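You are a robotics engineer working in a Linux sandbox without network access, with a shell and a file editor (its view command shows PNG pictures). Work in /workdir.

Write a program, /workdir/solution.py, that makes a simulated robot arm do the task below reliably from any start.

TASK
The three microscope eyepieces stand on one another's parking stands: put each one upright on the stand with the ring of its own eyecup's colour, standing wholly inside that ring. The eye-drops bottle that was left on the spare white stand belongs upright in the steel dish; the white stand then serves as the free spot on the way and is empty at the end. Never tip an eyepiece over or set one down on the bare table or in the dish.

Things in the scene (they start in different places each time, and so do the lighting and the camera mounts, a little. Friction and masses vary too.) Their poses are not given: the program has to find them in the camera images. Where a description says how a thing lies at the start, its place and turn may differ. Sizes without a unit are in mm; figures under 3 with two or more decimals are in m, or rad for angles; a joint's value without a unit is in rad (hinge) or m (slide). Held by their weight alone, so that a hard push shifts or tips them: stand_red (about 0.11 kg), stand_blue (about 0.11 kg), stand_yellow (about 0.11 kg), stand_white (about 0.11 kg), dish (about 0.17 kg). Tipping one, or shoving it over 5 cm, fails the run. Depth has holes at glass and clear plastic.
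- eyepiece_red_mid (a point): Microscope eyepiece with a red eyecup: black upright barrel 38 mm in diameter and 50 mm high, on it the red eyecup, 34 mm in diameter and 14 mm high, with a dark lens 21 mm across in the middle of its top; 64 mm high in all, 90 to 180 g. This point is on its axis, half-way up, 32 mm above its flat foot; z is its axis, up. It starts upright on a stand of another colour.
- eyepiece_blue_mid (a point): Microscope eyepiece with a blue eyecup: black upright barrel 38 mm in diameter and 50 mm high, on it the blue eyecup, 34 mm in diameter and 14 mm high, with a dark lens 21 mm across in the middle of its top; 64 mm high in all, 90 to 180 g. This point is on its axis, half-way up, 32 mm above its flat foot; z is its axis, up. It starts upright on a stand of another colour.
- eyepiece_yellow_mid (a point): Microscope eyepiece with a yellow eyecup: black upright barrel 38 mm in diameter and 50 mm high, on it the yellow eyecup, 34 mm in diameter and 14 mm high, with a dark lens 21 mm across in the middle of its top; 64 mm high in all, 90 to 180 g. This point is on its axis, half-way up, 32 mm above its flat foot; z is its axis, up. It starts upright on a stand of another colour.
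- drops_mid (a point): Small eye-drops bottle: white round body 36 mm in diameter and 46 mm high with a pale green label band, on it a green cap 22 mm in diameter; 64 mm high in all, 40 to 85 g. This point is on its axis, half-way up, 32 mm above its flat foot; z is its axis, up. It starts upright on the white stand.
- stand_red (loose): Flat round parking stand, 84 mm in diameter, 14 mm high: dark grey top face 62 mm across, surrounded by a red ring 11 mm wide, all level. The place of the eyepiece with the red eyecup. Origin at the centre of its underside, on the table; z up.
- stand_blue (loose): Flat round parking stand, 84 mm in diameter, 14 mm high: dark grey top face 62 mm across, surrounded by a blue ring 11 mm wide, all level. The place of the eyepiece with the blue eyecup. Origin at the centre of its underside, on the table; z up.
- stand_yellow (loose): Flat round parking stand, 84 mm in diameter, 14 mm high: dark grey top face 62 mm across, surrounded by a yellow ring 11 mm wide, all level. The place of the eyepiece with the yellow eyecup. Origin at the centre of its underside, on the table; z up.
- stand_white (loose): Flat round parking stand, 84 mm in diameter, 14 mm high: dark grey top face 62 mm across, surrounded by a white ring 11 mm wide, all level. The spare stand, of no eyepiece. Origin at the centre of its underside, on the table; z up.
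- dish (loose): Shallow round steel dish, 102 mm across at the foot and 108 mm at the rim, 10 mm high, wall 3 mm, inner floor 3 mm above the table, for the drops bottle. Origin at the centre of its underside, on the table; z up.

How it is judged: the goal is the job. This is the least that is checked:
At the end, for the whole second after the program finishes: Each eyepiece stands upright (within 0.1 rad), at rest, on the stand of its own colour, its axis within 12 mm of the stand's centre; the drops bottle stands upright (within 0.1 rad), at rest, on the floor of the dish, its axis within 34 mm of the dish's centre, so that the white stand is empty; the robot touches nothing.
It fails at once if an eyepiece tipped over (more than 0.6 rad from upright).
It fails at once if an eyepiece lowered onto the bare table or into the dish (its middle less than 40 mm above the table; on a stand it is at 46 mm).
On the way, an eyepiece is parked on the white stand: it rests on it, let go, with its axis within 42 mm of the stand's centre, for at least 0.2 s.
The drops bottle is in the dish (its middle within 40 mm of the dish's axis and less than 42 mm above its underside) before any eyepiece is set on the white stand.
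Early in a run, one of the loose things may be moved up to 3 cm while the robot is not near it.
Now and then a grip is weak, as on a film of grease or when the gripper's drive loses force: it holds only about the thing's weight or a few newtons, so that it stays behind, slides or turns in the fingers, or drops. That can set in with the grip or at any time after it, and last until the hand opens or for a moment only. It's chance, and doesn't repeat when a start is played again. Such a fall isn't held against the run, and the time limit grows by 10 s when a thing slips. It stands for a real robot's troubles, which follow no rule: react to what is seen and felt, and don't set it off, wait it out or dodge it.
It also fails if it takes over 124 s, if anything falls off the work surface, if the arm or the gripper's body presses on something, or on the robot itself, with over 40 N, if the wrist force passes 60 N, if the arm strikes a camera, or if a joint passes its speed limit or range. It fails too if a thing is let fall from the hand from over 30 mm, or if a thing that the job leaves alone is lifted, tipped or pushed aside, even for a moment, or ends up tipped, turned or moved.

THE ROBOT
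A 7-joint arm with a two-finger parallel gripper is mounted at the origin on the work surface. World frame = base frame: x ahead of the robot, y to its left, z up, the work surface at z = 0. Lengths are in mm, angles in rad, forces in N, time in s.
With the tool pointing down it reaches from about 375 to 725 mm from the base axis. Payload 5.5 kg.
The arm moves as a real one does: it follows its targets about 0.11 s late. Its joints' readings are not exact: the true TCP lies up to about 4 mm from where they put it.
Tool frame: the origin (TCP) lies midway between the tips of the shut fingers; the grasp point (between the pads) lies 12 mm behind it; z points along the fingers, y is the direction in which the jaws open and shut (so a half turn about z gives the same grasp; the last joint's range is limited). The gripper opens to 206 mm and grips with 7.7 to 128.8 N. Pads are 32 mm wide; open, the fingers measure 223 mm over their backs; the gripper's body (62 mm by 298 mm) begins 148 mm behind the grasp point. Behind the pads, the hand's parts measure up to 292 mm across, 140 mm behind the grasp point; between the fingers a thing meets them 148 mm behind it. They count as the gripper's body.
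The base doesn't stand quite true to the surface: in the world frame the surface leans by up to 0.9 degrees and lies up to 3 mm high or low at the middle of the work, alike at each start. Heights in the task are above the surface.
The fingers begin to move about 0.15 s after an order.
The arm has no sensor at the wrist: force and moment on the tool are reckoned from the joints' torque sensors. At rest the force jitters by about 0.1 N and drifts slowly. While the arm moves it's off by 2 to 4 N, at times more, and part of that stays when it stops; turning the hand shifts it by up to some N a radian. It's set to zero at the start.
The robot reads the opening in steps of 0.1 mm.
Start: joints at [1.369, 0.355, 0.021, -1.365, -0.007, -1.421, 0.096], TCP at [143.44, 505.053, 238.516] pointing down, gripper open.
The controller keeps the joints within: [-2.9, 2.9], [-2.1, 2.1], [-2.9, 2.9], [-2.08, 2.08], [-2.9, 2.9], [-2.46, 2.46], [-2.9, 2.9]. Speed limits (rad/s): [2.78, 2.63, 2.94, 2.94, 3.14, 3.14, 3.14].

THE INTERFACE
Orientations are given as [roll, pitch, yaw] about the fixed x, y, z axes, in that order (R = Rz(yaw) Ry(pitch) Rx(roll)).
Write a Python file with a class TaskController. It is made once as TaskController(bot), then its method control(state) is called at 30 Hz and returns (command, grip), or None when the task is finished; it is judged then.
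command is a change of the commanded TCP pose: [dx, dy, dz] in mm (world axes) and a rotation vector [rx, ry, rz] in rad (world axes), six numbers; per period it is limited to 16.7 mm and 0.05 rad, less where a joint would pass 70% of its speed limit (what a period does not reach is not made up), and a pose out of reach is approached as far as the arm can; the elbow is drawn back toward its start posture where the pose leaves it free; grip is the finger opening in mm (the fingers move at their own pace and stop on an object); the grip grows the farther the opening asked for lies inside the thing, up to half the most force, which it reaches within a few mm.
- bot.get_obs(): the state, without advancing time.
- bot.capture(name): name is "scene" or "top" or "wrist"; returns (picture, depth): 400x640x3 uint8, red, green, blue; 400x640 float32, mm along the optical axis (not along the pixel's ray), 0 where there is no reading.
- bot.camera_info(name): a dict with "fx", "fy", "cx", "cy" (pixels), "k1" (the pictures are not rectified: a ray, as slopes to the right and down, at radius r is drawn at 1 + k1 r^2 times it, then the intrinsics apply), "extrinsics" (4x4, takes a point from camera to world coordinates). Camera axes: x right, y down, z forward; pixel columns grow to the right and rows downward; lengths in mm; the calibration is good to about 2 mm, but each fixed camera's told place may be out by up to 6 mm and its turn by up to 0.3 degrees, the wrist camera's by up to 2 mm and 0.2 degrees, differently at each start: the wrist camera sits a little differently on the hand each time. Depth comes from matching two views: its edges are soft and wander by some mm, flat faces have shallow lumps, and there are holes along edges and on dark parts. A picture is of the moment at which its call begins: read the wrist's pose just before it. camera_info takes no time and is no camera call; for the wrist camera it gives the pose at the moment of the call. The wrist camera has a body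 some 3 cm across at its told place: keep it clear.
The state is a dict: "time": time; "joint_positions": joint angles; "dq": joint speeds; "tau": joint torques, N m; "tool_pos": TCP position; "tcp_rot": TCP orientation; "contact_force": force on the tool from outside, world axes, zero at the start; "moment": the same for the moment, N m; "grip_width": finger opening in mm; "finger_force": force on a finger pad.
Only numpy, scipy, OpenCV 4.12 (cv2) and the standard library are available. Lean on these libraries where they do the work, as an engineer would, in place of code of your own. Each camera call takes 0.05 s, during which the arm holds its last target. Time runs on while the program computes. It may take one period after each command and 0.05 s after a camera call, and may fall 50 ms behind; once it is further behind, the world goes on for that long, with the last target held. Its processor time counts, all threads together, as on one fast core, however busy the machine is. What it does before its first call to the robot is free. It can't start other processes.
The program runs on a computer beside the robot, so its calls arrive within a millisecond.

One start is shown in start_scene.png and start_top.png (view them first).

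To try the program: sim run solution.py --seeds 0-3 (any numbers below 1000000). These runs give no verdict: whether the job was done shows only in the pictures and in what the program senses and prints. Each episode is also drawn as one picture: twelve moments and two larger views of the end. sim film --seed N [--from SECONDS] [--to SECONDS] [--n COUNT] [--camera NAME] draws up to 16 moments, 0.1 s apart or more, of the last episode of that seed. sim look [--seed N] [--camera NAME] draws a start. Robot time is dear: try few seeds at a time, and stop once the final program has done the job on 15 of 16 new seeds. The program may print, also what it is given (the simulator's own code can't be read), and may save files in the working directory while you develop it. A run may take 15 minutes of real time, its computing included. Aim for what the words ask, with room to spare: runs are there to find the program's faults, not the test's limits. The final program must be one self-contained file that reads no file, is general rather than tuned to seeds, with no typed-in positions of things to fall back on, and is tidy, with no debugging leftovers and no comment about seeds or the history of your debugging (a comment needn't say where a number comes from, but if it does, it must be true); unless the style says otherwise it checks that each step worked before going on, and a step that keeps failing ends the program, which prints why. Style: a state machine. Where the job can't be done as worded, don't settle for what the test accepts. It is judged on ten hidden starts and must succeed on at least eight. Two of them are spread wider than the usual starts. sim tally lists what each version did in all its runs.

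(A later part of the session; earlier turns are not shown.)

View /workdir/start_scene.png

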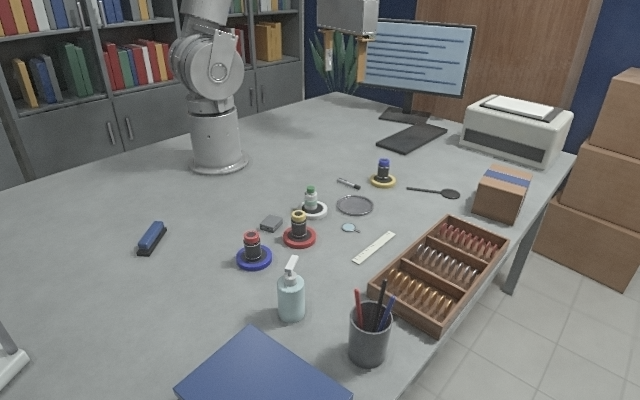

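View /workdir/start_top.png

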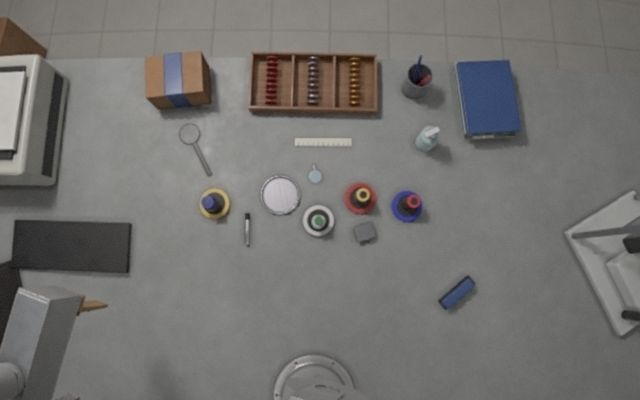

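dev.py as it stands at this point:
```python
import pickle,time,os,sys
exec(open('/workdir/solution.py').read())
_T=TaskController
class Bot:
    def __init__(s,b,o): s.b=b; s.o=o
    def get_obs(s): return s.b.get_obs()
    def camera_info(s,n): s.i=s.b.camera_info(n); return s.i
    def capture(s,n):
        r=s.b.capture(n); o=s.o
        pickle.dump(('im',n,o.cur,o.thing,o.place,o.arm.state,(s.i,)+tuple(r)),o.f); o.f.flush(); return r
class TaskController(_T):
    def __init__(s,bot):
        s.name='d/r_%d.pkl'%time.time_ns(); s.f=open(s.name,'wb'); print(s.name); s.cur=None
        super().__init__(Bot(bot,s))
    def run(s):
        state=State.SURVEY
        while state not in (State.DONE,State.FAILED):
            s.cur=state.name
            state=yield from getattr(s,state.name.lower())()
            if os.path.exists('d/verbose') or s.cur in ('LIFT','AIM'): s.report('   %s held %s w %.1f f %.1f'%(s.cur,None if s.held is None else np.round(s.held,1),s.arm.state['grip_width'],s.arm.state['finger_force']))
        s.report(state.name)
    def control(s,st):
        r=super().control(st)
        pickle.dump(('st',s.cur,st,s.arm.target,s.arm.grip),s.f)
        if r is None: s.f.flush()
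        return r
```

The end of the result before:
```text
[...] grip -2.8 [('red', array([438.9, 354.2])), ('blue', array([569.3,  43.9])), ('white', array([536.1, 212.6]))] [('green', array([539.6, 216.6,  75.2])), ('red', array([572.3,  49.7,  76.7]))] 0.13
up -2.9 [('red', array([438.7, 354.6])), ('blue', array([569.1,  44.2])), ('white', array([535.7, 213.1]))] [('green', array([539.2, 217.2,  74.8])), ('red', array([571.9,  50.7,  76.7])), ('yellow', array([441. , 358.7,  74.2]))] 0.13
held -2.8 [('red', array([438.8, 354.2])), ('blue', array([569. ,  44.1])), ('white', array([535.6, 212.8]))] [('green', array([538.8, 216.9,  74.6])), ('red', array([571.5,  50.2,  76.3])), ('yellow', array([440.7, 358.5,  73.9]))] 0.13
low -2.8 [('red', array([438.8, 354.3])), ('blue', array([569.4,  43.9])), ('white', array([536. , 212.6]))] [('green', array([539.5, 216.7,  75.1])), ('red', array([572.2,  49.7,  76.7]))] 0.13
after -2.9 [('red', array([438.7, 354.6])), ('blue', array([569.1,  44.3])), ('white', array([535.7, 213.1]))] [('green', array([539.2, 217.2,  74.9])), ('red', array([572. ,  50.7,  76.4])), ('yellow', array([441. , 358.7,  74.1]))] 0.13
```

```bash
cd /workdir; touch d/verbose; sim run dev.py --seeds 0-1; rm d/verbose
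```

```text
seed 0: ran (28.14 s, 0.39 s of it while the program computed)
  peaks (forces smoothed over 0.04 s; joint_speed as a share of its limit): {'wrist_N': 7.05, 'joint_speed': 0.42}
  printed:
    d/r_1799224707869256842.pkl
       0.0 s     SURVEY held None w 205.5 f 0.0
       0.5 s  green: white -> dish
       0.5 s     CHOOSE held None w 205.5 f 0.0
       3.8 s     APPROACH held None w 68.1 f 0.0
       7.6 s  green is not squarely between the fingers
       7.6 s     GRASP held None w 35.1 f 64.4
       9.5 s     RELEASE held None w 68.1 f 0.0
       9.5 s  green stands on white, 4.2 mm off centre
       9.5 s     VERIFY held None w 68.1 f 0.0
       9.6 s  green: white -> dish
       9.6 s     CHOOSE held None w 68.1 f 0.0
      10.8 s     APPROACH held None w 68.1 f 0.0
      13.4 s  green is not squarely between the fingers
      13.4 s     GRASP held None w 35.1 f 64.4
      15.8 s  could not draw the hand back
      15.8 s     RELEASE held None w 68.1 f 0.0
      17.3 s  could not draw the hand back
      17.3 s     RELEASE held None w 68.1 f 0.0
      18.1 s     RELEASE held None w 68.1 f 0.0
      18.1 s     VERIFY held None w 68.1 f 0.0
      20.2 s     SEARCH held None w 68.1 f 0.0
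      20.3 s  green: white -> dish
      20.3 s     CHOOSE held None w 68.1 f 0.0
      21.0 s     APPROACH held None w 68.1 f 0.0
      24.5 s  green is not squarely between the fingers
      24.5 s     GRASP held None w 35.1 f 64.4
      26.8 s  giving up after 6 setbacks: could not draw the hand back
      26.8 s     RELEASE held None w 68.1 f 0.0
      26.8 s  FAILED
seed 1: stopped at 75.86 s: the program stopped with an error, or used up its computing time (75.86 s, 0.38 s of it while the program computed)
  peaks (forces smoothed over 0.04 s; joint_speed as a share of its limit): {'wrist_N': 53.22, 'joint_speed': 0.79}
  printed:
    Traceback (most recent call last):
      File "/workdir/dev.py", line 23, in control
        r=super().control(st)
      File "<string>", line 526, in control
      File "/workdir/dev.py", line 19, in run
        state=yield from getattr(s,state.name.lower())()
              ^^^^^^^^^^^^^^^^^^^^^^^^^^^^^^^^^^^^^^^^^^
      File "<string>", line 651, in carry
      File "<string>", line 551, in look
      File "/workdir/dev.py", line 10, in capture
        pickle.dump(('im',n,o.cur,o.thing,o.place,o.arm.state,(s.i,)+tuple(r)),o.f); o.f.flush(); return r
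        ~~~~~~~~~~~^^^^^^^^^^^^^^^^^^^^^^^^^^^^^^^^^^^^^^^^^^^^^^^^^^^^^^^^^^^^^^^^
    OSError: [Errno 27] File too large
    d/r_1799224707851586540.pkl
       0.0 s     SURVEY held None w 205.5 f 0.0
       0.5 s  green: white -> dish
       0.5 s     CHOOSE held None w 205.5 f 0.0
       3.2 s  green does not stand where expected
       3.2 s     APPROACH held None w 68.1 f 0.0
       4.9 s     SEARCH held None w 68.1 f 0.0
       5.0 s  green: white -> dish
       5.0 s     CHOOSE held None w 68.1 f 0.0
       6.4 s     APPROACH held None w 68.1 f 0.0
      10.2 s     GRASP held [  1.7  -0.3 -51.5] w 35.1 f 64.4
      11.8 s     LIFT held [  1.8  -0.4 -51.4] w 35.1 f 64.4
      15.2 s     CARRY held [  1.8  -0.4 -51.4] w 35.1 f 64.4
      15.2 s     AIM held [  1.9   0.1 -51.3] w 35.1 f 64.4
      19.0 s     SET_DOWN held [  1.9   0.1 -51.3] w 35.1 f 64.2
      20.8 s     RELEASE held [  1.9   0.1 -51.3] w 68.1 f 0.0
      20.9 s  green stands on dish, 3.6 mm off centre
      20.9 s     VERIFY held [  1.9   0.1 -51.3] w 68.1 f 0.0
      21.0 s  red: blue -> white
      21.0 s     CHOOSE held [  1.9   0.1 -51.3] w 68.1 f 0.0
      24.5 s     APPROACH held [  1.9   0.1 -51.3] w 68.1 f 0.0
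      28.2 s     GRASP held [ -0.   -0.3 -51.2] w 37.1 f 64.4
      29.7 s     LIFT held [  0.1  -0.3 -51.2] w 37.1 f 64.4
      32.8 s     CARRY held [  0.1  -0.3 -51.2] w 37.1 f 64.4
      32.8 s     AIM held [  0.   -0.3 -51.2] w 37.1 f 64.4
      34.6 s     SET_DOWN held [  0.   -0.3 -51.2] w 37.1 f 64.4
      36.0 s     RELEASE held [  0.   -0.3 -51.2] w 68.1 f 0.0
      36.0 s  red stands on white, 1.0 mm off centre
      36.0 s     VERIFY held [  0.   -0.3 -51.2] w 68.1 f 0.0
      36.1 s  blue: yellow -> blue
      36.1 s     CHOOSE held [  0.   -0.3 -51.2] w 68.1 f 0.0
      39.1 s     APPROACH held [  0.   -0.3 -51.2] w 68.1 f 0.0
      42.1 s     GRASP held [  0.2  -0.1 -51.4] w 37.1 f 64.4
      43.5 s     LIFT held [  0.   -0.1 -51.4] w 37.1 f 64.4
      46.4 s     CARRY held [  0.   -0.1 -51.4] w 37.1 f 64.4
      46.4 s     AIM held [ -0.2  -0.2 -51.4] w 37.1 f 64.4
      48.9 s     SET_DOWN held [ -0.2  -0.2 -51.4] w 37.1 f 64.3
      50.3 s     RELEASE held [ -0.2  -0.2 -51.4] w 68.1 f 0.0
      50.3 s  blue stands on blue, 1.0 mm off centre
      50.3 s     VERIFY held [ -0.2  -0.2 -51.4] w 68.1 f 0.0
      50.4 s  yellow: red -> yellow
      50.4 s     CHOOSE held [ -0.2  -0.2 -51.4] w 68.1 f 0.0
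      53.1 s     APPROACH held [ -0.2  -0.2 -51.4] w 68.1 f 0.0
      56.8 s     GRASP held [  0.3  -0.2 -51. ] w 37.1 f 64.4
      58.3 s     LIFT held [  0.3  -0.2 -50.9] w 37.1 f 64.4
      63.4 s     CARRY held [  0.3  -0.2 -50.9] w 37.1 f 64.4
      63.4 s     AIM held [  0.3  -0.2 -51. ] w 37.1 f 64.4
      65.8 s     SET_DOWN held [  0.3  -0.2 -51. ] w 37.1 f 64.2
      67.9 s     RELEASE held [  0.3  -0.2 -51. ] w 68.1 f 0.0
      67.9 s  yellow stands on yellow, 1.1 mm off centre
      67.9 s     VERIFY held [  0.3  -0.2 -51. ] w 68.1 f 0.0
      68.0 s  red: white -> red
      68.0 s     CHOOSE held [  0.3  -0.2 -51. ] w 68.1 f 0.0
      70.5 s     APPROACH held [  0.3  -0.2 -51. ] w 68.1 f 0.0
      74.2 s     GRASP held [ -0.1  -0.3 -51.4] w 37.1 f 64.4
      75.8 s     LIFT held [ -0.2  -0.3 -51.3] w 37.1 f 64.4
seed 0 drawn, picture: /workdir/pics/film_12_0.png
seed 1 drawn, picture: /workdir/pics/film_12_1.png
2 run
```

```bash
cd /workdir; cat > lg.py <<'E'
import pickle,glob,numpy as np,sys,cv2
np.set_printoptions(precision=1,suppress=True,linewidth=200)
def load(n):
    f=open(glob.glob('d/r_*%s.pkl'%n)[0],'rb'); S=[];I=[]
    while 1:
        try: r=pickle.load(f)
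        except Exception: break
        if r[0]=='st': S.append(r[1:])
        else:
            r=list(r[1:])
            if isinstance(r[-1],str): r[-1]=pickle.load(open(r[-1],'rb'))
            I.append(r)
    return S,I
def show(S,a,b,k=1):
    for c,st,t,g in S[::k]:
        if a<=st['time']<=b: print('%.2f'%st['time'],c,t,st['tool_pos']-t,st['contact_force'],'%.1f %.1f %.1f dq %.2f'%(g,st['grip_width'],st['finger_force'],abs(st['dq']).max()))
def sheet(I,out='d/w.png',n=5):
    o=[]
    for i in I:
        m=np.ascontiguousarray(i[-1][1][40:300,160:460,::-1]); cv2.putText(m,'%s %.1f'%(i[1],i[4]['time']),(3,14),0,.5,(0,255,255)); o.append(m)
    while len(o)%n: o.append(o[0]*0)
    cv2.imwrite(out,np.vstack([np.hstack(o[i:i+n]) for i in range(0,len(o),n)]))
E
python3 - <<'E'
from lg import *
S,I=load('6842'); show(S,12.5,18,3); W=[i for i in I if i[0]=='wrist'][:5]
S,I=load('6540'); sheet(W+[i for i in I if i[0]=='wrist'][:15]); print(); show(S,15.2,20.5,3); show(S,32.8,35.5,2)
for c,st,t,g in S:
    if np.linalg.norm(st['contact_force'])>15 or abs(st['dq']).max()>1.8: print(c,round(st['time'],2),st['contact_force'],st['joint_positions'],st['dq'])
E
```

View /workdir/d/w.png

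```text
12.54 GRASP [651.9 238.9  23.9] [ 0.  -2.   2.6] [ 4.1 -2.2 -0.9] 68.0 68.1 0.0 dq 0.12
12.64 GRASP [651.9 238.9  23.9] [-1.4 -1.2 -1.1] [ 3.5 -2.1 -0.7] 68.0 68.1 0.0 dq 0.01
12.74 GRASP [651.9 238.9  23.9] [-1.2 -0.4 -1.1] [ 3.9 -2.3  0.1] 62.7 68.1 0.0 dq 0.00
12.84 GRASP [651.9 238.9  23.9] [-1.2 -0.3 -1.1] [ 4.1 -2.2  0.2] 54.7 68.1 0.0 dq 0.00
12.94 GRASP [651.9 238.9  23.9] [-1.2 -0.3 -1.1] [ 4.2 -2.4  0.1] 46.7 63.5 0.0 dq 0.00
13.04 GRASP [651.9 238.9  23.9] [-1.2 -0.3 -1.1] [ 4.2 -2.4  0.3] 38.7 55.9 0.0 dq 0.00
13.14 GRASP [651.9 238.9  23.9] [-1.2 -0.3 -1.1] [ 4.3 -2.4  0.3] 30.7 47.8 0.0 dq 0.00
13.24 GRASP [651.9 238.9  23.9] [-1.2 -0.3 -1.1] [ 4.2 -2.4  0. ] 29.0 39.9 0.0 dq 0.00
13.34 GRASP [651.9 238.9  23.9] [-0.9 -0.  -0.6] [ 3.5 -2.4 -0.4] 29.0 35.1 64.4 dq 0.01
13.44 RELEASE [651.9 238.9  23.9] [-0.3  0.2  0.3] [ 2.9 -2.  -0.7] 33.0 35.1 64.4 dq 0.01
13.59 RELEASE [651.9 238.9  23.9] [0.1 0.4 0.9] [ 2.8 -2.1 -0.9] 45.0 35.1 64.4 dq 0.00
13.69 RELEASE [651.9 238.9  23.9] [0.1 0.4 0.9] [ 2.8 -2.3 -0.9] 57.0 35.7 7.7 dq 0.00
13.79 RELEASE [651.9 238.9  23.9] [0.1 0.4 0.9] [ 2.7 -2.1 -0.5] 68.0 43.4 0.0 dq 0.00
13.89 RELEASE [651.9 238.9  23.9] [0.1 0.4 1. ] [ 2.8 -1.9 -0.5] 68.0 55.0 0.0 dq 0.00
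13.99 RELEASE [651.9 238.9  23.9] [0.1 0.4 1. ] [ 2.7 -2.1 -0.5] 68.0 65.4 0.0 dq 0.00
14.09 RELEASE [651.9 238.9  23.9] [0.2 0.4 1. ] [ 2.7 -2.1 -0.5] 68.0 67.7 0.0 dq 0.00
14.19 RELEASE [651.9 238.9  26.5] [ 0.2  0.4 -1.6] [ 2.7 -2.1 -0.5] 68.0 67.9 0.0 dq 0.00
14.29 RELEASE [651.9 238.9  39.5] [  0.7   1.3 -13.7] [ 1.9 -2.7 -2.1] 68.0 67.9 0.0 dq 0.03
14.39 RELEASE [651.9 238.9  62.9] [ -0.5   2.1 -29.5] [ 3.2 -3.  -4.4] 68.0 68.1 0.0 dq 0.36
14.49 RELEASE [651.9 238.9  86.2] [ -2.2   3.3 -33.2] [ 2.9 -2.9 -3. ] 68.0 68.1 0.0 dq 0.49
14.59 RELEASE [651.9 238.9  99.2] [ -0.    5.5 -19.9] [ 2.5 -2.9 -1.4] 68.0 68.1 0.0 dq 0.46
14.69 RELEASE [651.9 238.9 101.8] [ 3.6  7.  -1.7] [ 3.6 -1.5  0.8] 68.0 68.1 0.0 dq 0.24
14.79 RELEASE [651.9 238.9 101.9] [4.1 6.1 4.6] [ 4.1 -1.7  0.2] 68.0 68.1 0.0 dq 0.06
14.89 RELEASE [651.9 238.9 101.9] [2.8 4.  4.3] [ 3.9 -2.  -0.7] 68.0 68.1 0.0 dq 0.02
14.99 RELEASE [651.9 238.9 101.9] [1.9 2.3 3.7] [ 3.6 -1.7 -0.7] 68.0 68.1 0.0 dq 0.02
15.09 RELEASE [652.5 239.6 103.1] [0.8 0.6 2. ] [ 3.5 -1.7  0.1] 68.0 68.1 0.0 dq 0.01
15.19 RELEASE [651.9 238.9 101.9] [0.3 0.2 1.5] [ 3.6 -1.9  1.2] 68.0 68.1 0.0 dq 0.04
15.29 RELEASE [651.9 238.9 101.9] [-1.6 -0.9 -1.9] [ 3.6 -2.7  0. ] 68.0 68.1 0.0 dq 0.04
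15.39 RELEASE [650.3 237.8  99. ] [-0.3 -0.2 -0.6] [ 3.4 -3.  -0.1] 68.0 68.1 0.0 dq 0.00
15.49 RELEASE [651.6 238.7 101.4] [-1.6 -1.3 -2.9] [ 3.3 -2.9  0.3] 68.0 68.1 0.0 dq 0.00
15.59 RELEASE [651.9 238.9 101.9] [-1.8 -1.5 -3.4] [ 3.2 -2.9  0.3] 68.0 68.1 0.0 dq 0.00
15.69 RELEASE [651.9 238.9 101.9] [-1.8 -1.5 -3.4] [ 3.3 -2.9 -0.1] 68.0 68.1 0.0 dq 0.00
15.79 RELEASE [650.1 237.6  98.8] [0.1 0.2 0.3] [ 3.1 -2.8 -0.6] 68.0 68.1 0.0 dq 0.02
15.89 RELEASE [650.1 237.6  98.8] [0.4 0.6 1.5] [ 2.5 -2.8 -0.7] 68.0 68.1 0.0 dq 0.02
15.99 RELEASE [650.1 237.6  98.9] [0.8 0.5 2.4] [ 2.4 -2.4 -1. ] 68.0 68.1 0.0 dq 0.01
16.09 RELEASE [650.1 237.6  99.8] [1.2 0.6 2.1] [ 2.3 -2.2 -1.2] 68.0 68.1 0.0 dq 0.01
16.19 RELEASE [650.1 237.6 101.3] [2.  1.  1.5] [ 2.5 -2.8 -1.7] 68.0 68.1 0.0 dq 0.02
16.29 RELEASE [650.1 237.6 101.9] [2.7 1.9 2.5] [ 2.  -2.4 -1.1] 68.0 68.1 0.0 dq 0.04
16.39 RELEASE [650.1 237.6 101.9] [2.9 1.9 3.9] [ 1.8 -2.7 -0.7] 68.0 68.1 0.0 dq 0.01
16.49 RELEASE [650.1 237.6 101.9] [2.8 1.9 4.3] [ 2.2 -2.6 -1.2] 68.0 68.1 0.0 dq 0.00
16.59 RELEASE [651.5 238.6 104. ] [1.3 0.9 2.1] [ 2.3 -2.5 -1.3] 68.0 68.1 0.0 dq 0.00
16.69 RELEASE [650.2 237.7 101.9] [2.6 1.7 4.2] [ 2.2 -1.9 -1.1] 68.0 68.1 0.0 dq 0.02
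16.79 RELEASE [650.1 237.6 101.9] [2.  0.9 4.2] [ 2.4 -2.2 -1.6] 68.0 68.1 0.0 dq 0.01
16.89 RELEASE [650.1 237.6 101.9] [2.2 0.4 4.2] [ 3.  -2.2 -0.8] 68.0 68.1 0.0 dq 0.00
16.99 RELEASE [651.2 237.8 103.9] [0.6 0.2 1.3] [ 3.2 -2.5 -0.4] 68.0 68.1 0.0 dq 0.02
17.09 RELEASE [650.2 237.6 101.9] [-0.1 -0.   0.7] [ 3.4 -2.   1.3] 68.0 68.1 0.0 dq 0.04
17.19 RELEASE [650.1 237.6 101.9] [-2.1 -0.6 -3. ] [ 3.3 -1.8 -0.2] 68.0 68.1 0.0 dq 0.04
17.29 RELEASE [650.1 237.6 101.9] [-3.1 -1.3 -4.9] [ 3.3 -2.6 -0.4] 68.0 68.1 0.0 dq 0.01
17.39 RELEASE [646.9 236.3  96.8] [0. 0. 0.] [ 3.5 -2.7  0.3] 68.0 68.1 0.0 dq 0.00
17.49 RELEASE [646.9 236.3  96.8] [ 0. -0.  0.] [ 3.4 -2.7  0.1] 68.0 68.1 0.0 dq 0.00
17.59 RELEASE [646.9 236.3  97.3] [ 0.  -0.  -0.4] [ 3.4 -2.7  0.1] 68.0 68.1 0.0 dq 0.00
17.69 RELEASE [646.9 236.3  99.4] [ 0.   0.  -2.5] [ 3.4 -2.7  0. ] 68.0 68.1 0.0 dq 0.00
17.79 RELEASE [646.9 236.3 101.4] [-0.6  0.2 -4.6] [ 3.6 -2.2 -0. ] 68.0 68.1 0.0 dq 0.05
17.89 RELEASE [646.9 236.3 101.9] [-2.3 -0.3 -4.5] [ 3.2 -2.2 -1.2] 68.0 68.1 0.0 dq 0.05
17.99 RELEASE [646.9 236.3 101.9] [-1.4  0.3 -3.1] [ 3.3 -2.4 -0.6] 68.0 68.1 0.0 dq 0.03

15.22 SET_DOWN [ 713.  -197.2   72.4] [0.4 2.  1.9] [-5.4  5.3 -1. ] 29.0 35.1 64.4 dq 0.07
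15.38 SET_DOWN [ 713.  -203.6   72.4] [1.4 8.2 2.1] [-5.   5.7 -0.9] 29.0 35.1 64.4 dq 0.04
15.47 SET_DOWN [ 713.1 -210.1   72.4] [ 1.3 11.2  2. ] [-5.6  6.6 -1.7] 29.0 35.1 64.4 dq 0.11
15.57 SET_DOWN [ 713.1 -210.7   72.4] [3.6 3.8 4.2] [-5.3  4.7 -1.7] 29.0 35.1 64.4 dq 0.13
15.68 SET_DOWN [ 713.1 -210.7   72.4] [ 4.6 -1.4  5.7] [-5.4  4.1 -1.1] 29.0 35.1 64.4 dq 0.06
15.78 SET_DOWN [ 713.1 -210.7   72.4] [ 4.5 -1.5  5. ] [-6.   5.1 -2.1] 29.0 35.1 64.4 dq 0.05
15.88 SET_DOWN [ 713.1 -210.7   72.4] [ 5.1 -0.1  4.6] [-6.2  4.5 -1.4] 29.0 35.1 64.4 dq 0.06
15.97 SET_DOWN [ 713.1 -210.7   72.4] [4.4 1.2 3.2] [-6.2  4.4 -1. ] 29.0 35.1 64.4 dq 0.05
16.07 SET_DOWN [ 713.1 -210.7   72.4] [3.  1.7 1.6] [-6.1  3.9 -0.5] 29.0 35.1 64.4 dq 0.05
16.18 SET_DOWN [ 713.1 -210.7   72.4] [2.  1.5 0.4] [-5.8  3.9 -0.2] 29.0 35.1 64.4 dq 0.05
16.27 SET_DOWN [ 713.1 -210.7   72.4] [ 1.5  1.3 -0.4] [-5.7  4.3 -0.1] 29.0 35.1 64.4 dq 0.05
16.38 SET_DOWN [ 713.1 -210.7   72.4] [ 1.1  1.3 -1. ] [-5.7  4.  -0.4] 29.0 35.1 64.4 dq 0.04
16.48 SET_DOWN [ 713.1 -210.7   69.3] [1.1 1.3 2.8] [-5.8  4.1 -0.4] 33.6 35.1 64.4 dq 0.04
16.57 SET_DOWN [ 713.1 -210.7   61.8] [ 0.3  1.4 10.3] [-6.4  4.4  0.8] 33.6 35.1 64.4 dq 0.07
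16.68 SET_DOWN [ 713.1 -210.7   53.9] [ 1.7  1.1 14.1] [-6.5  4.4  0.9] 33.6 35.1 64.4 dq 0.20
16.77 SET_DOWN [ 713.1 -210.7   45.9] [ 2.2  0.9 15.9] [-5.8  4.2  0.7] 33.6 35.1 64.4 dq 0.19
16.88 SET_DOWN [ 713.1 -210.7   38. ] [ 2.3  0.8 16.1] [-5.5  4.8  0.5] 33.6 35.1 64.4 dq 0.18
16.98 SET_DOWN [ 713.1 -210.7   30. ] [ 2.4  0.9 14.7] [-5.9  4.2  0.4] 33.6 35.1 64.4 dq 0.18
17.07 SET_DOWN [ 713.1 -210.7   23.4] [ 2.3  1.  11.8] [-5.   4.5  0.3] 33.6 35.1 64.4 dq 0.17
17.18 SET_DOWN [ 713.1 -210.7   22. ] [1.7 1.2 5. ] [-4.7  5.6 -0. ] 33.6 35.1 64.4 dq 0.11
17.27 SET_DOWN [ 713.1 -210.7   22. ] [0.8 1.3 0.9] [-5.4  5.5 -0.2] 33.6 35.1 64.4 dq 0.03
17.38 SET_DOWN [ 713.1 -210.7   22. ] [1.3 1.2 0.7] [-5.   5.3  0.2] 33.6 35.1 64.4 dq 0.03
17.48 SET_DOWN [ 713.1 -210.7   22. ] [1.8 1.2 0.5] [-5.2  5.5  0.4] 33.6 35.1 64.4 dq 0.03
17.57 SET_DOWN [ 713.1 -210.7   22. ] [2.1 1.1 0.4] [-5.2  5.4  0.3] 33.6 35.1 64.4 dq 0.03
17.68 SET_DOWN [ 713.1 -210.7   22. ] [ 1.8  1.1 -0.1] [-5.2  5.4  0.4] 33.6 35.8 7.3 dq 0.03
17.77 SET_DOWN [ 713.1 -210.7   22. ] [ 1.4  1.2 -0.3] [-5.1  5.8  0.1] 33.6 35.8 6.6 dq 0.02
17.88 SET_DOWN [ 713.1 -210.7   22. ] [1.6 1.2 0.5] [-5.   5.8 -0.2] 33.6 35.1 63.6 dq 0.02
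17.98 SET_DOWN [ 713.1 -210.7   22. ] [1.9 1.1 1.5] [-5.8  5.8 -0.6] 33.6 35.1 64.2 dq 0.02
18.07 SET_DOWN [ 714.9 -209.9   23.5] [0.7 0.2 0.6] [-5.6  5.8 -0.8] 33.6 35.1 64.2 dq 0.02
18.18 SET_DOWN [ 713.3 -210.6   22.2] [2.1 0.9 1.7] [-5.2  5.8 -0.5] 33.6 35.1 64.2 dq 0.03
18.27 SET_DOWN [ 713.1 -210.7   22. ] [0.9 0.4 0.9] [-4.7  5.4 -0.3] 33.6 35.1 64.2 dq 0.05
18.38 SET_DOWN [ 713.1 -210.7   22. ] [-0.6 -0.3 -0.1] [-5.1  4.9  0. ] 33.6 35.1 64.2 dq 0.02
18.48 SET_DOWN [ 713.1 -210.7   22. ] [-0.6 -0.4 -0.1] [-5.   4.9  0.1] 33.6 35.1 64.2 dq 0.02
18.57 SET_DOWN [ 713.1 -210.7   22. ] [-0.1 -0.2  0.2] [-5.2  5.  -0.3] 33.6 35.1 64.2 dq 0.02
18.68 SET_DOWN [ 713.1 -210.7   22. ] [0.3 0.2 0.4] [-5.   4.7 -0.2] 33.6 35.1 64.2 dq 0.02
18.77 SET_DOWN [ 713.1 -210.7   22. ] [0.1 0.3 0.3] [-5.   4.6 -0.5] 33.6 35.1 64.2 dq 0.02
18.88 SET_DOWN [ 713.1 -210.7   21.2] [-0.1  0.2  1. ] [-5.   4.5 -0.4] 33.6 35.1 64.2 dq 0.02
18.98 SET_DOWN [ 713.1 -210.7   20. ] [0.1 0.  1.9] [-4.9  4.3 -0.1] 33.6 35.1 64.2 dq 0.02
19.07 RELEASE [ 713.1 -210.7   21.5] [ 0.2 -0.   0.2] [-6.3  6.3 11.9] 41.6 35.1 64.2 dq 0.01
19.18 RELEASE [ 713.1 -210.7   21.5] [ 0.5 -0.1  0.4] [-5.   4.1  0.2] 53.6 35.1 64.2 dq 0.02
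19.27 RELEASE [ 713.1 -210.7   21.5] [ 0.3 -0.   0.2] [-4.8  4.   0.7] 65.6 40.6 0.0 dq 0.01
19.38 RELEASE [ 713.1 -210.7   21.5] [ 0.1 -0.   0. ] [-4.6  4.1  0.6] 68.0 51.7 0.0 dq 0.01
19.48 RELEASE [ 713.1 -210.7   21.5] [ 0.1 -0.1  0.1] [-4.6  4.   0.5] 68.0 63.2 0.0 dq 0.01
19.57 RELEASE [ 713.1 -210.7   21.5] [ 0.2 -0.1  0.2] [-4.6  4.   0.6] 68.0 67.4 0.0 dq 0.01
19.68 RELEASE [ 713.1 -210.7   22.5] [ 0.2 -0.1 -0.8] [-4.8  4.   0.5] 68.0 67.9 0.0 dq 0.01
19.77 RELEASE [ 713.1 -210.7   31.2] [ 0.4 -0.  -9.2] [-4.9  3.7 -0.3] 68.0 67.9 0.0 dq 0.02
19.88 RELEASE [ 713.1 -210.7   51.8] [ -1.7   0.6 -26.6] [-3.8  3.1 -3.9] 68.0 68.1 0.0 dq 0.26
19.98 RELEASE [ 713.1 -210.7   77. ] [ -5.2   1.5 -37.2] [-5.8  4.1 -3.6] 68.0 68.1 0.0 dq 0.46
20.07 RELEASE [ 713.1 -210.7   97.6] [ -3.2   0.9 -32. ] [-5.9  4.1 -1.8] 68.0 68.1 0.0 dq 0.55
20.18 RELEASE [ 713.1 -210.7  106.3] [  0.5   0.  -14.7] [-5.1  4.7  1.6] 68.0 68.1 0.0 dq 0.43
20.27 RELEASE [ 713.1 -210.7  107.3] [ 3.5 -0.5 -0. ] [-4.6  4.2  1.5] 68.0 68.1 0.0 dq 0.17
20.38 RELEASE [ 713.1 -210.7  107.3] [ 2.6 -0.2  2.4] [-4.9  5.  -2.4] 68.0 68.1 0.0 dq 0.04
20.48 RELEASE [ 714.2 -211.1  109.2] [ 0.2 -0.1  0.4] [-4.1  4.4 -1.8] 68.0 68.1 0.0 dq 0.01
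32.89 SET_DOWN [535.7 212.7  70.9] [ 0.3  1.1 -0. ] [-3.3 -0.3 -0.5] 31.0 37.1 64.4 dq 0.01
32.96 SET_DOWN [535.8 212.4  70.9] [ 0.2  1.3 -0. ] [-3.4 -0.2 -0.5] 31.0 37.1 64.4 dq 0.02
33.02 SET_DOWN [535.8 212.4  70.9] [ 0.3  1.1 -0. ] [-3.6 -0.2 -0.6] 31.0 37.1 64.4 dq 0.02
33.09 SET_DOWN [535.8 212.4  70.9] [ 0.5  0.7 -0. ] [-3.8 -0.2 -0.7] 31.0 37.1 64.4 dq 0.02
33.16 SET_DOWN [535.8 212.4  70.9] [ 0.6  0.4 -0. ] [-3.8 -0.2 -0.7] 31.0 37.1 64.4 dq 0.02
33.23 SET_DOWN [535.8 212.4  69.5] [0.7 0.3 1.3] [-3.9 -0.2 -0.5] 35.6 37.1 64.4 dq 0.01
33.29 SET_DOWN [535.8 212.4  65.7] [0.5 0.3 5. ] [-3.8 -0.2 -0.4] 35.6 37.1 64.4 dq 0.01
33.36 SET_DOWN [535.8 212.4  60.8] [0.1 0.2 9.2] [-3.6 -0.2  0.2] 35.6 37.1 64.4 dq 0.04
33.42 SET_DOWN [535.8 212.4  55.7] [ 0.9  0.7 12. ] [-4.1 -0.4  0.6] 35.6 37.1 64.3 dq 0.16
33.49 SET_DOWN [535.8 212.4  50.6] [ 2.6  1.5 12.5] [-3.6  0.7  0.5] 35.6 37.1 64.3 dq 0.20
33.56 SET_DOWN [535.8 212.4  45.6] [ 1.8  1.2 11.5] [-3.3 -0.   0.4] 35.6 37.1 64.3 dq 0.18
33.62 SET_DOWN [535.8 212.4  40.5] [ 0.1  0.4 10.1] [-3.6 -0.1 -0.3] 35.6 37.1 64.3 dq 0.18
33.69 SET_DOWN [535.8 212.4  35.5] [-1.  -0.2  9.2] [-2.8 -0.3 -0.7] 35.6 37.1 64.3 dq 0.18
33.76 SET_DOWN [535.8 212.4  30.8] [-1.1 -0.2  8.6] [-2.6 -0.  -0.4] 35.6 37.1 64.3 dq 0.17
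33.83 SET_DOWN [535.8 212.4  28.3] [-0.6 -0.   6.4] [-2.7  0.5 -0.4] 35.6 37.1 64.3 dq 0.16
33.89 SET_DOWN [535.8 212.4  27.9] [-0.5  0.1  2.6] [-2.7  0.2 -1.2] 35.6 37.1 64.3 dq 0.11
33.96 SET_DOWN [535.8 212.4  27.9] [-0.9 -0.2 -0.2] [-2.6 -0.3 -1.5] 35.6 37.1 64.3 dq 0.04
34.02 SET_DOWN [535.8 212.4  27.9] [-1.2 -0.3 -1.1] [-2.2 -0.5 -1.1] 35.6 37.1 64.3 dq 0.01
34.09 SET_DOWN [535.8 212.4  27.5] [-1.  -0.2 -0.6] [-2.  -0.3 -0.3] 35.6 37.1 64.3 dq 0.01
34.16 SET_DOWN [535.8 212.4  26.7] [-1.1 -0.2  0.2] [-2.4 -0.4 -0.4] 35.6 37.1 64.3 dq 0.01
34.23 SET_DOWN [535.8 212.4  25.9] [-0.7 -0.1  1. ] [-2.4 -0.4 -0.4] 35.6 37.1 64.3 dq 0.02
34.29 SET_DOWN [535.8 212.4  25.1] [-0.1  0.2  1.9] [-2.6 -0.7 -0.6] 35.6 37.1 64.3 dq 0.03
34.36 SET_DOWN [535.8 212.4  24.3] [0.5 0.5 2.5] [-2.7 -1.  -0.1] 35.6 37.1 64.3 dq 0.03
34.42 SET_DOWN [535.8 212.4  23.5] [0.8 0.6 2.6] [-3.1 -0.9 -0.2] 35.6 37.1 64.3 dq 0.03
34.49 SET_DOWN [535.8 212.4  22.7] [1.  0.7 2.5] [-3.1 -1.1 -0.1] 35.6 37.1 64.3 dq 0.02
34.56 SET_DOWN [535.8 212.4  23.7] [1.2 0.8 0.6] [-8.9  1.4 39.1] 35.6 37.1 64.4 dq 0.02
34.62 RELEASE [535.8 212.4  23.7] [1.1 0.8 0.6] [-6.6  3.7 49.1] 43.6 37.1 64.4 dq 0.01
34.69 RELEASE [535.8 212.4  23.7] [1.1 0.8 0.6] [-3.4  3.8 41.1] 51.6 37.1 64.4 dq 0.01
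34.76 RELEASE [535.8 212.4  23.7] [1.1 0.8 0.6] [ 1.2  2.5 13.2] 59.6 37.9 5.2 dq 0.02
34.83 RELEASE [535.8 212.4  23.7] [0.6 0.8 0.3] [-4.  -1.4 -0.1] 67.6 42.6 0.0 dq 0.01
34.89 RELEASE [535.8 212.4  23.7] [0.6 0.7 0.2] [-2.2 -0.2  1.4] 68.0 49.8 0.0 dq 0.01
34.96 RELEASE [535.8 212.4  23.7] [0.5 0.5 0.1] [-2.7 -0.6  1.2] 68.0 57.6 0.0 dq 0.01
35.02 RELEASE [535.8 212.4  23.7] [ 0.4  0.4 -0. ] [-2.6 -0.6  1.4] 68.0 64.7 0.0 dq 0.01
35.09 RELEASE [535.8 212.4  23.7] [ 0.3  0.3 -0.1] [-2.5 -0.4  1.4] 68.0 67.2 0.0 dq 0.01
35.16 RELEASE [535.8 212.4  24. ] [ 0.2  0.3 -0.5] [-2.5 -0.3  1.4] 68.0 67.8 0.0 dq 0.01
35.23 RELEASE [535.8 212.4  26.1] [ 0.1  0.3 -2.6] [-2.5 -0.3  1.4] 68.0 67.9 0.0 dq 0.01
35.29 RELEASE [535.8 212.4  32.6] [ 0.   0.3 -9.1] [-2.5 -0.3  1.4] 68.0 67.9 0.0 dq 0.01
35.36 RELEASE [535.8 212.4  44.2] [ -1.3  -0.3 -20.5] [-2.1  0.1 -1.2] 68.0 67.9 0.0 dq 0.16
35.42 RELEASE [535.8 212.4  59. ] [ -4.9  -2.1 -31.7] [-3.1 -0.8 -3.5] 68.0 68.1 0.0 dq 0.35
35.49 RELEASE [535.8 212.4  74.4] [ -6.3  -3.  -37. ] [-3.4 -0.2 -3.5] 68.0 68.1 0.0 dq 0.44
RELEASE 19.04 [-7.4  7.9 23. ] [-0.3  1.   0.2 -0.9 -0.1 -1.3  1.2] [-0. -0.  0. -0. -0.  0.  0.]
APPROACH 21.57 [3.2 2.6 7.9] [-0.3  0.8  0.3 -0.8 -0.2 -1.5  0.9] [-0.  -0.8 -0.3 -2.1  0.4  1.2 -1.1]
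APPROACH 21.61 [0.3 2.3 5.4] [-0.3  0.8  0.3 -0.9 -0.2 -1.5  0.8] [ 0.  -0.8 -0.4 -2.3  0.3  1.3 -1.1]
APPROACH 21.64 [-2.2  4.5  3. ] [-0.3  0.8  0.2 -0.9 -0.2 -1.4  0.8] [-0.  -0.8 -0.4 -2.3  0.3  1.2 -1.1]
APPROACH 21.68 [-5.   2.2  0.7] [-0.3  0.7  0.2 -1.  -0.2 -1.4  0.8] [ 0.  -0.7 -0.3 -2.2  0.2  1.2 -1.1]
APPROACH 21.71 [-6.7  2.1 -2.1] [-0.3  0.7  0.2 -1.1 -0.2 -1.4  0.7] [ 0.  -0.7 -0.2 -2.   0.2  1.1 -1.1]
SET_DOWN 34.56 [-8.9  1.4 39.1] [ 0.4  0.6  0.  -1.5 -0.  -1.   0.1] [ 0.  0. -0.  0.  0.  0. -0.]
RELEASE 34.59 [-9.7  3.7 55.6] [ 0.4  0.6  0.  -1.5 -0.  -1.   0.1] [ 0.  0. -0. -0.  0. -0. -0.]
RELEASE 34.62 [-6.6  3.7 49.1] [ 0.4  0.6  0.  -1.5 -0.  -1.   0.1] [ 0.  0. -0. -0.  0.  0. -0.]
RELEASE 34.66 [-4.3  4.  44.1] [ 0.4  0.6  0.  -1.5 -0.  -1.   0.1] [ 0.  0. -0.  0.  0.  0. -0.]
RELEASE 34.69 [-3.4  3.8 41.1] [ 0.4  0.6  0.  -1.5 -0.  -1.   0.1] [ 0.  0. -0. -0.  0.  0. -0.]
RELEASE 34.73 [-3.4  3.3 39.2] [ 0.4  0.6  0.  -1.5 -0.  -1.   0.1] [ 0.  0. -0. -0.  0.  0. -0.]
SET_DOWN 48.88 [-6.8  4.  30.1] [ 0.1  0.6  0.  -1.6 -0.  -1.   0.1] [ 0.  0. -0.  0.  0.  0. -0.]
RELEASE 48.91 [-8.   6.6 54.4] [ 0.1  0.6  0.  -1.6 -0.  -1.   0.1] [ 0.  0. -0.  0.  0.  0. -0.]
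RELEASE 48.94 [-5.2  5.9 48. ] [ 0.1  0.6  0.  -1.6 -0.  -1.   0.1] [ 0.  0. -0.  0.  0.  0. -0.]
RELEASE 48.98 [-2.7  5.3 42.9] [ 0.1  0.6  0.  -1.6 -0.  -1.   0.1] [ 0. -0. -0.  0.  0.  0. -0.]
RELEASE 49.01 [-1.8  4.7 39.7] [ 0.1  0.6  0.  -1.6 -0.  -1.   0.1] [ 0.  0. -0. -0.  0.  0. -0.]
RELEASE 49.04 [-1.8  4.2 37.6] [ 0.1  0.6  0.  -1.6 -0.  -1.   0.1] [ 0.  0. -0. -0.  0.  0. -0.]
RELEASE 49.08 [ 1.3  2.6 15.3] [ 0.1  0.6  0.  -1.6 -0.  -1.   0.1] [ 0.  0. -0. -0.  0.  0. -0.]
SET_DOWN 65.79 [-8.1  4.3 17.2] [-0.3  0.5 -0.2 -1.8  0.1 -0.8  0. ] [-0.  0.  0. -0. -0.  0.  0.]
RELEASE 65.83 [-10.7   7.   41.8] [-0.3  0.5 -0.2 -1.8  0.1 -0.8  0. ] [-0.  0.  0.  0.  0. -0.  0.]
RELEASE 65.86 [-10.8   9.1  46.1] [-0.3  0.5 -0.2 -1.8  0.1 -0.8  0. ] [-0.  0.  0. -0.  0. -0.  0.]
RELEASE 65.89 [-11.5  10.   49.6] [-0.3  0.5 -0.2 -1.8  0.1 -0.8  0. ] [-0.  0.  0.  0. -0. -0.  0.]
RELEASE 65.92 [-12.1  11.1  52.2] [-0.3  0.5 -0.2 -1.8  0.1 -0.8  0. ] [-0. -0.  0. -0. -0. -0.  0.]
RELEASE 65.96 [-12.1  11.9  54.2] [-0.3  0.5 -0.2 -1.8  0.1 -0.8  0. ] [-0. -0.  0. -0. -0. -0.  0.]
```

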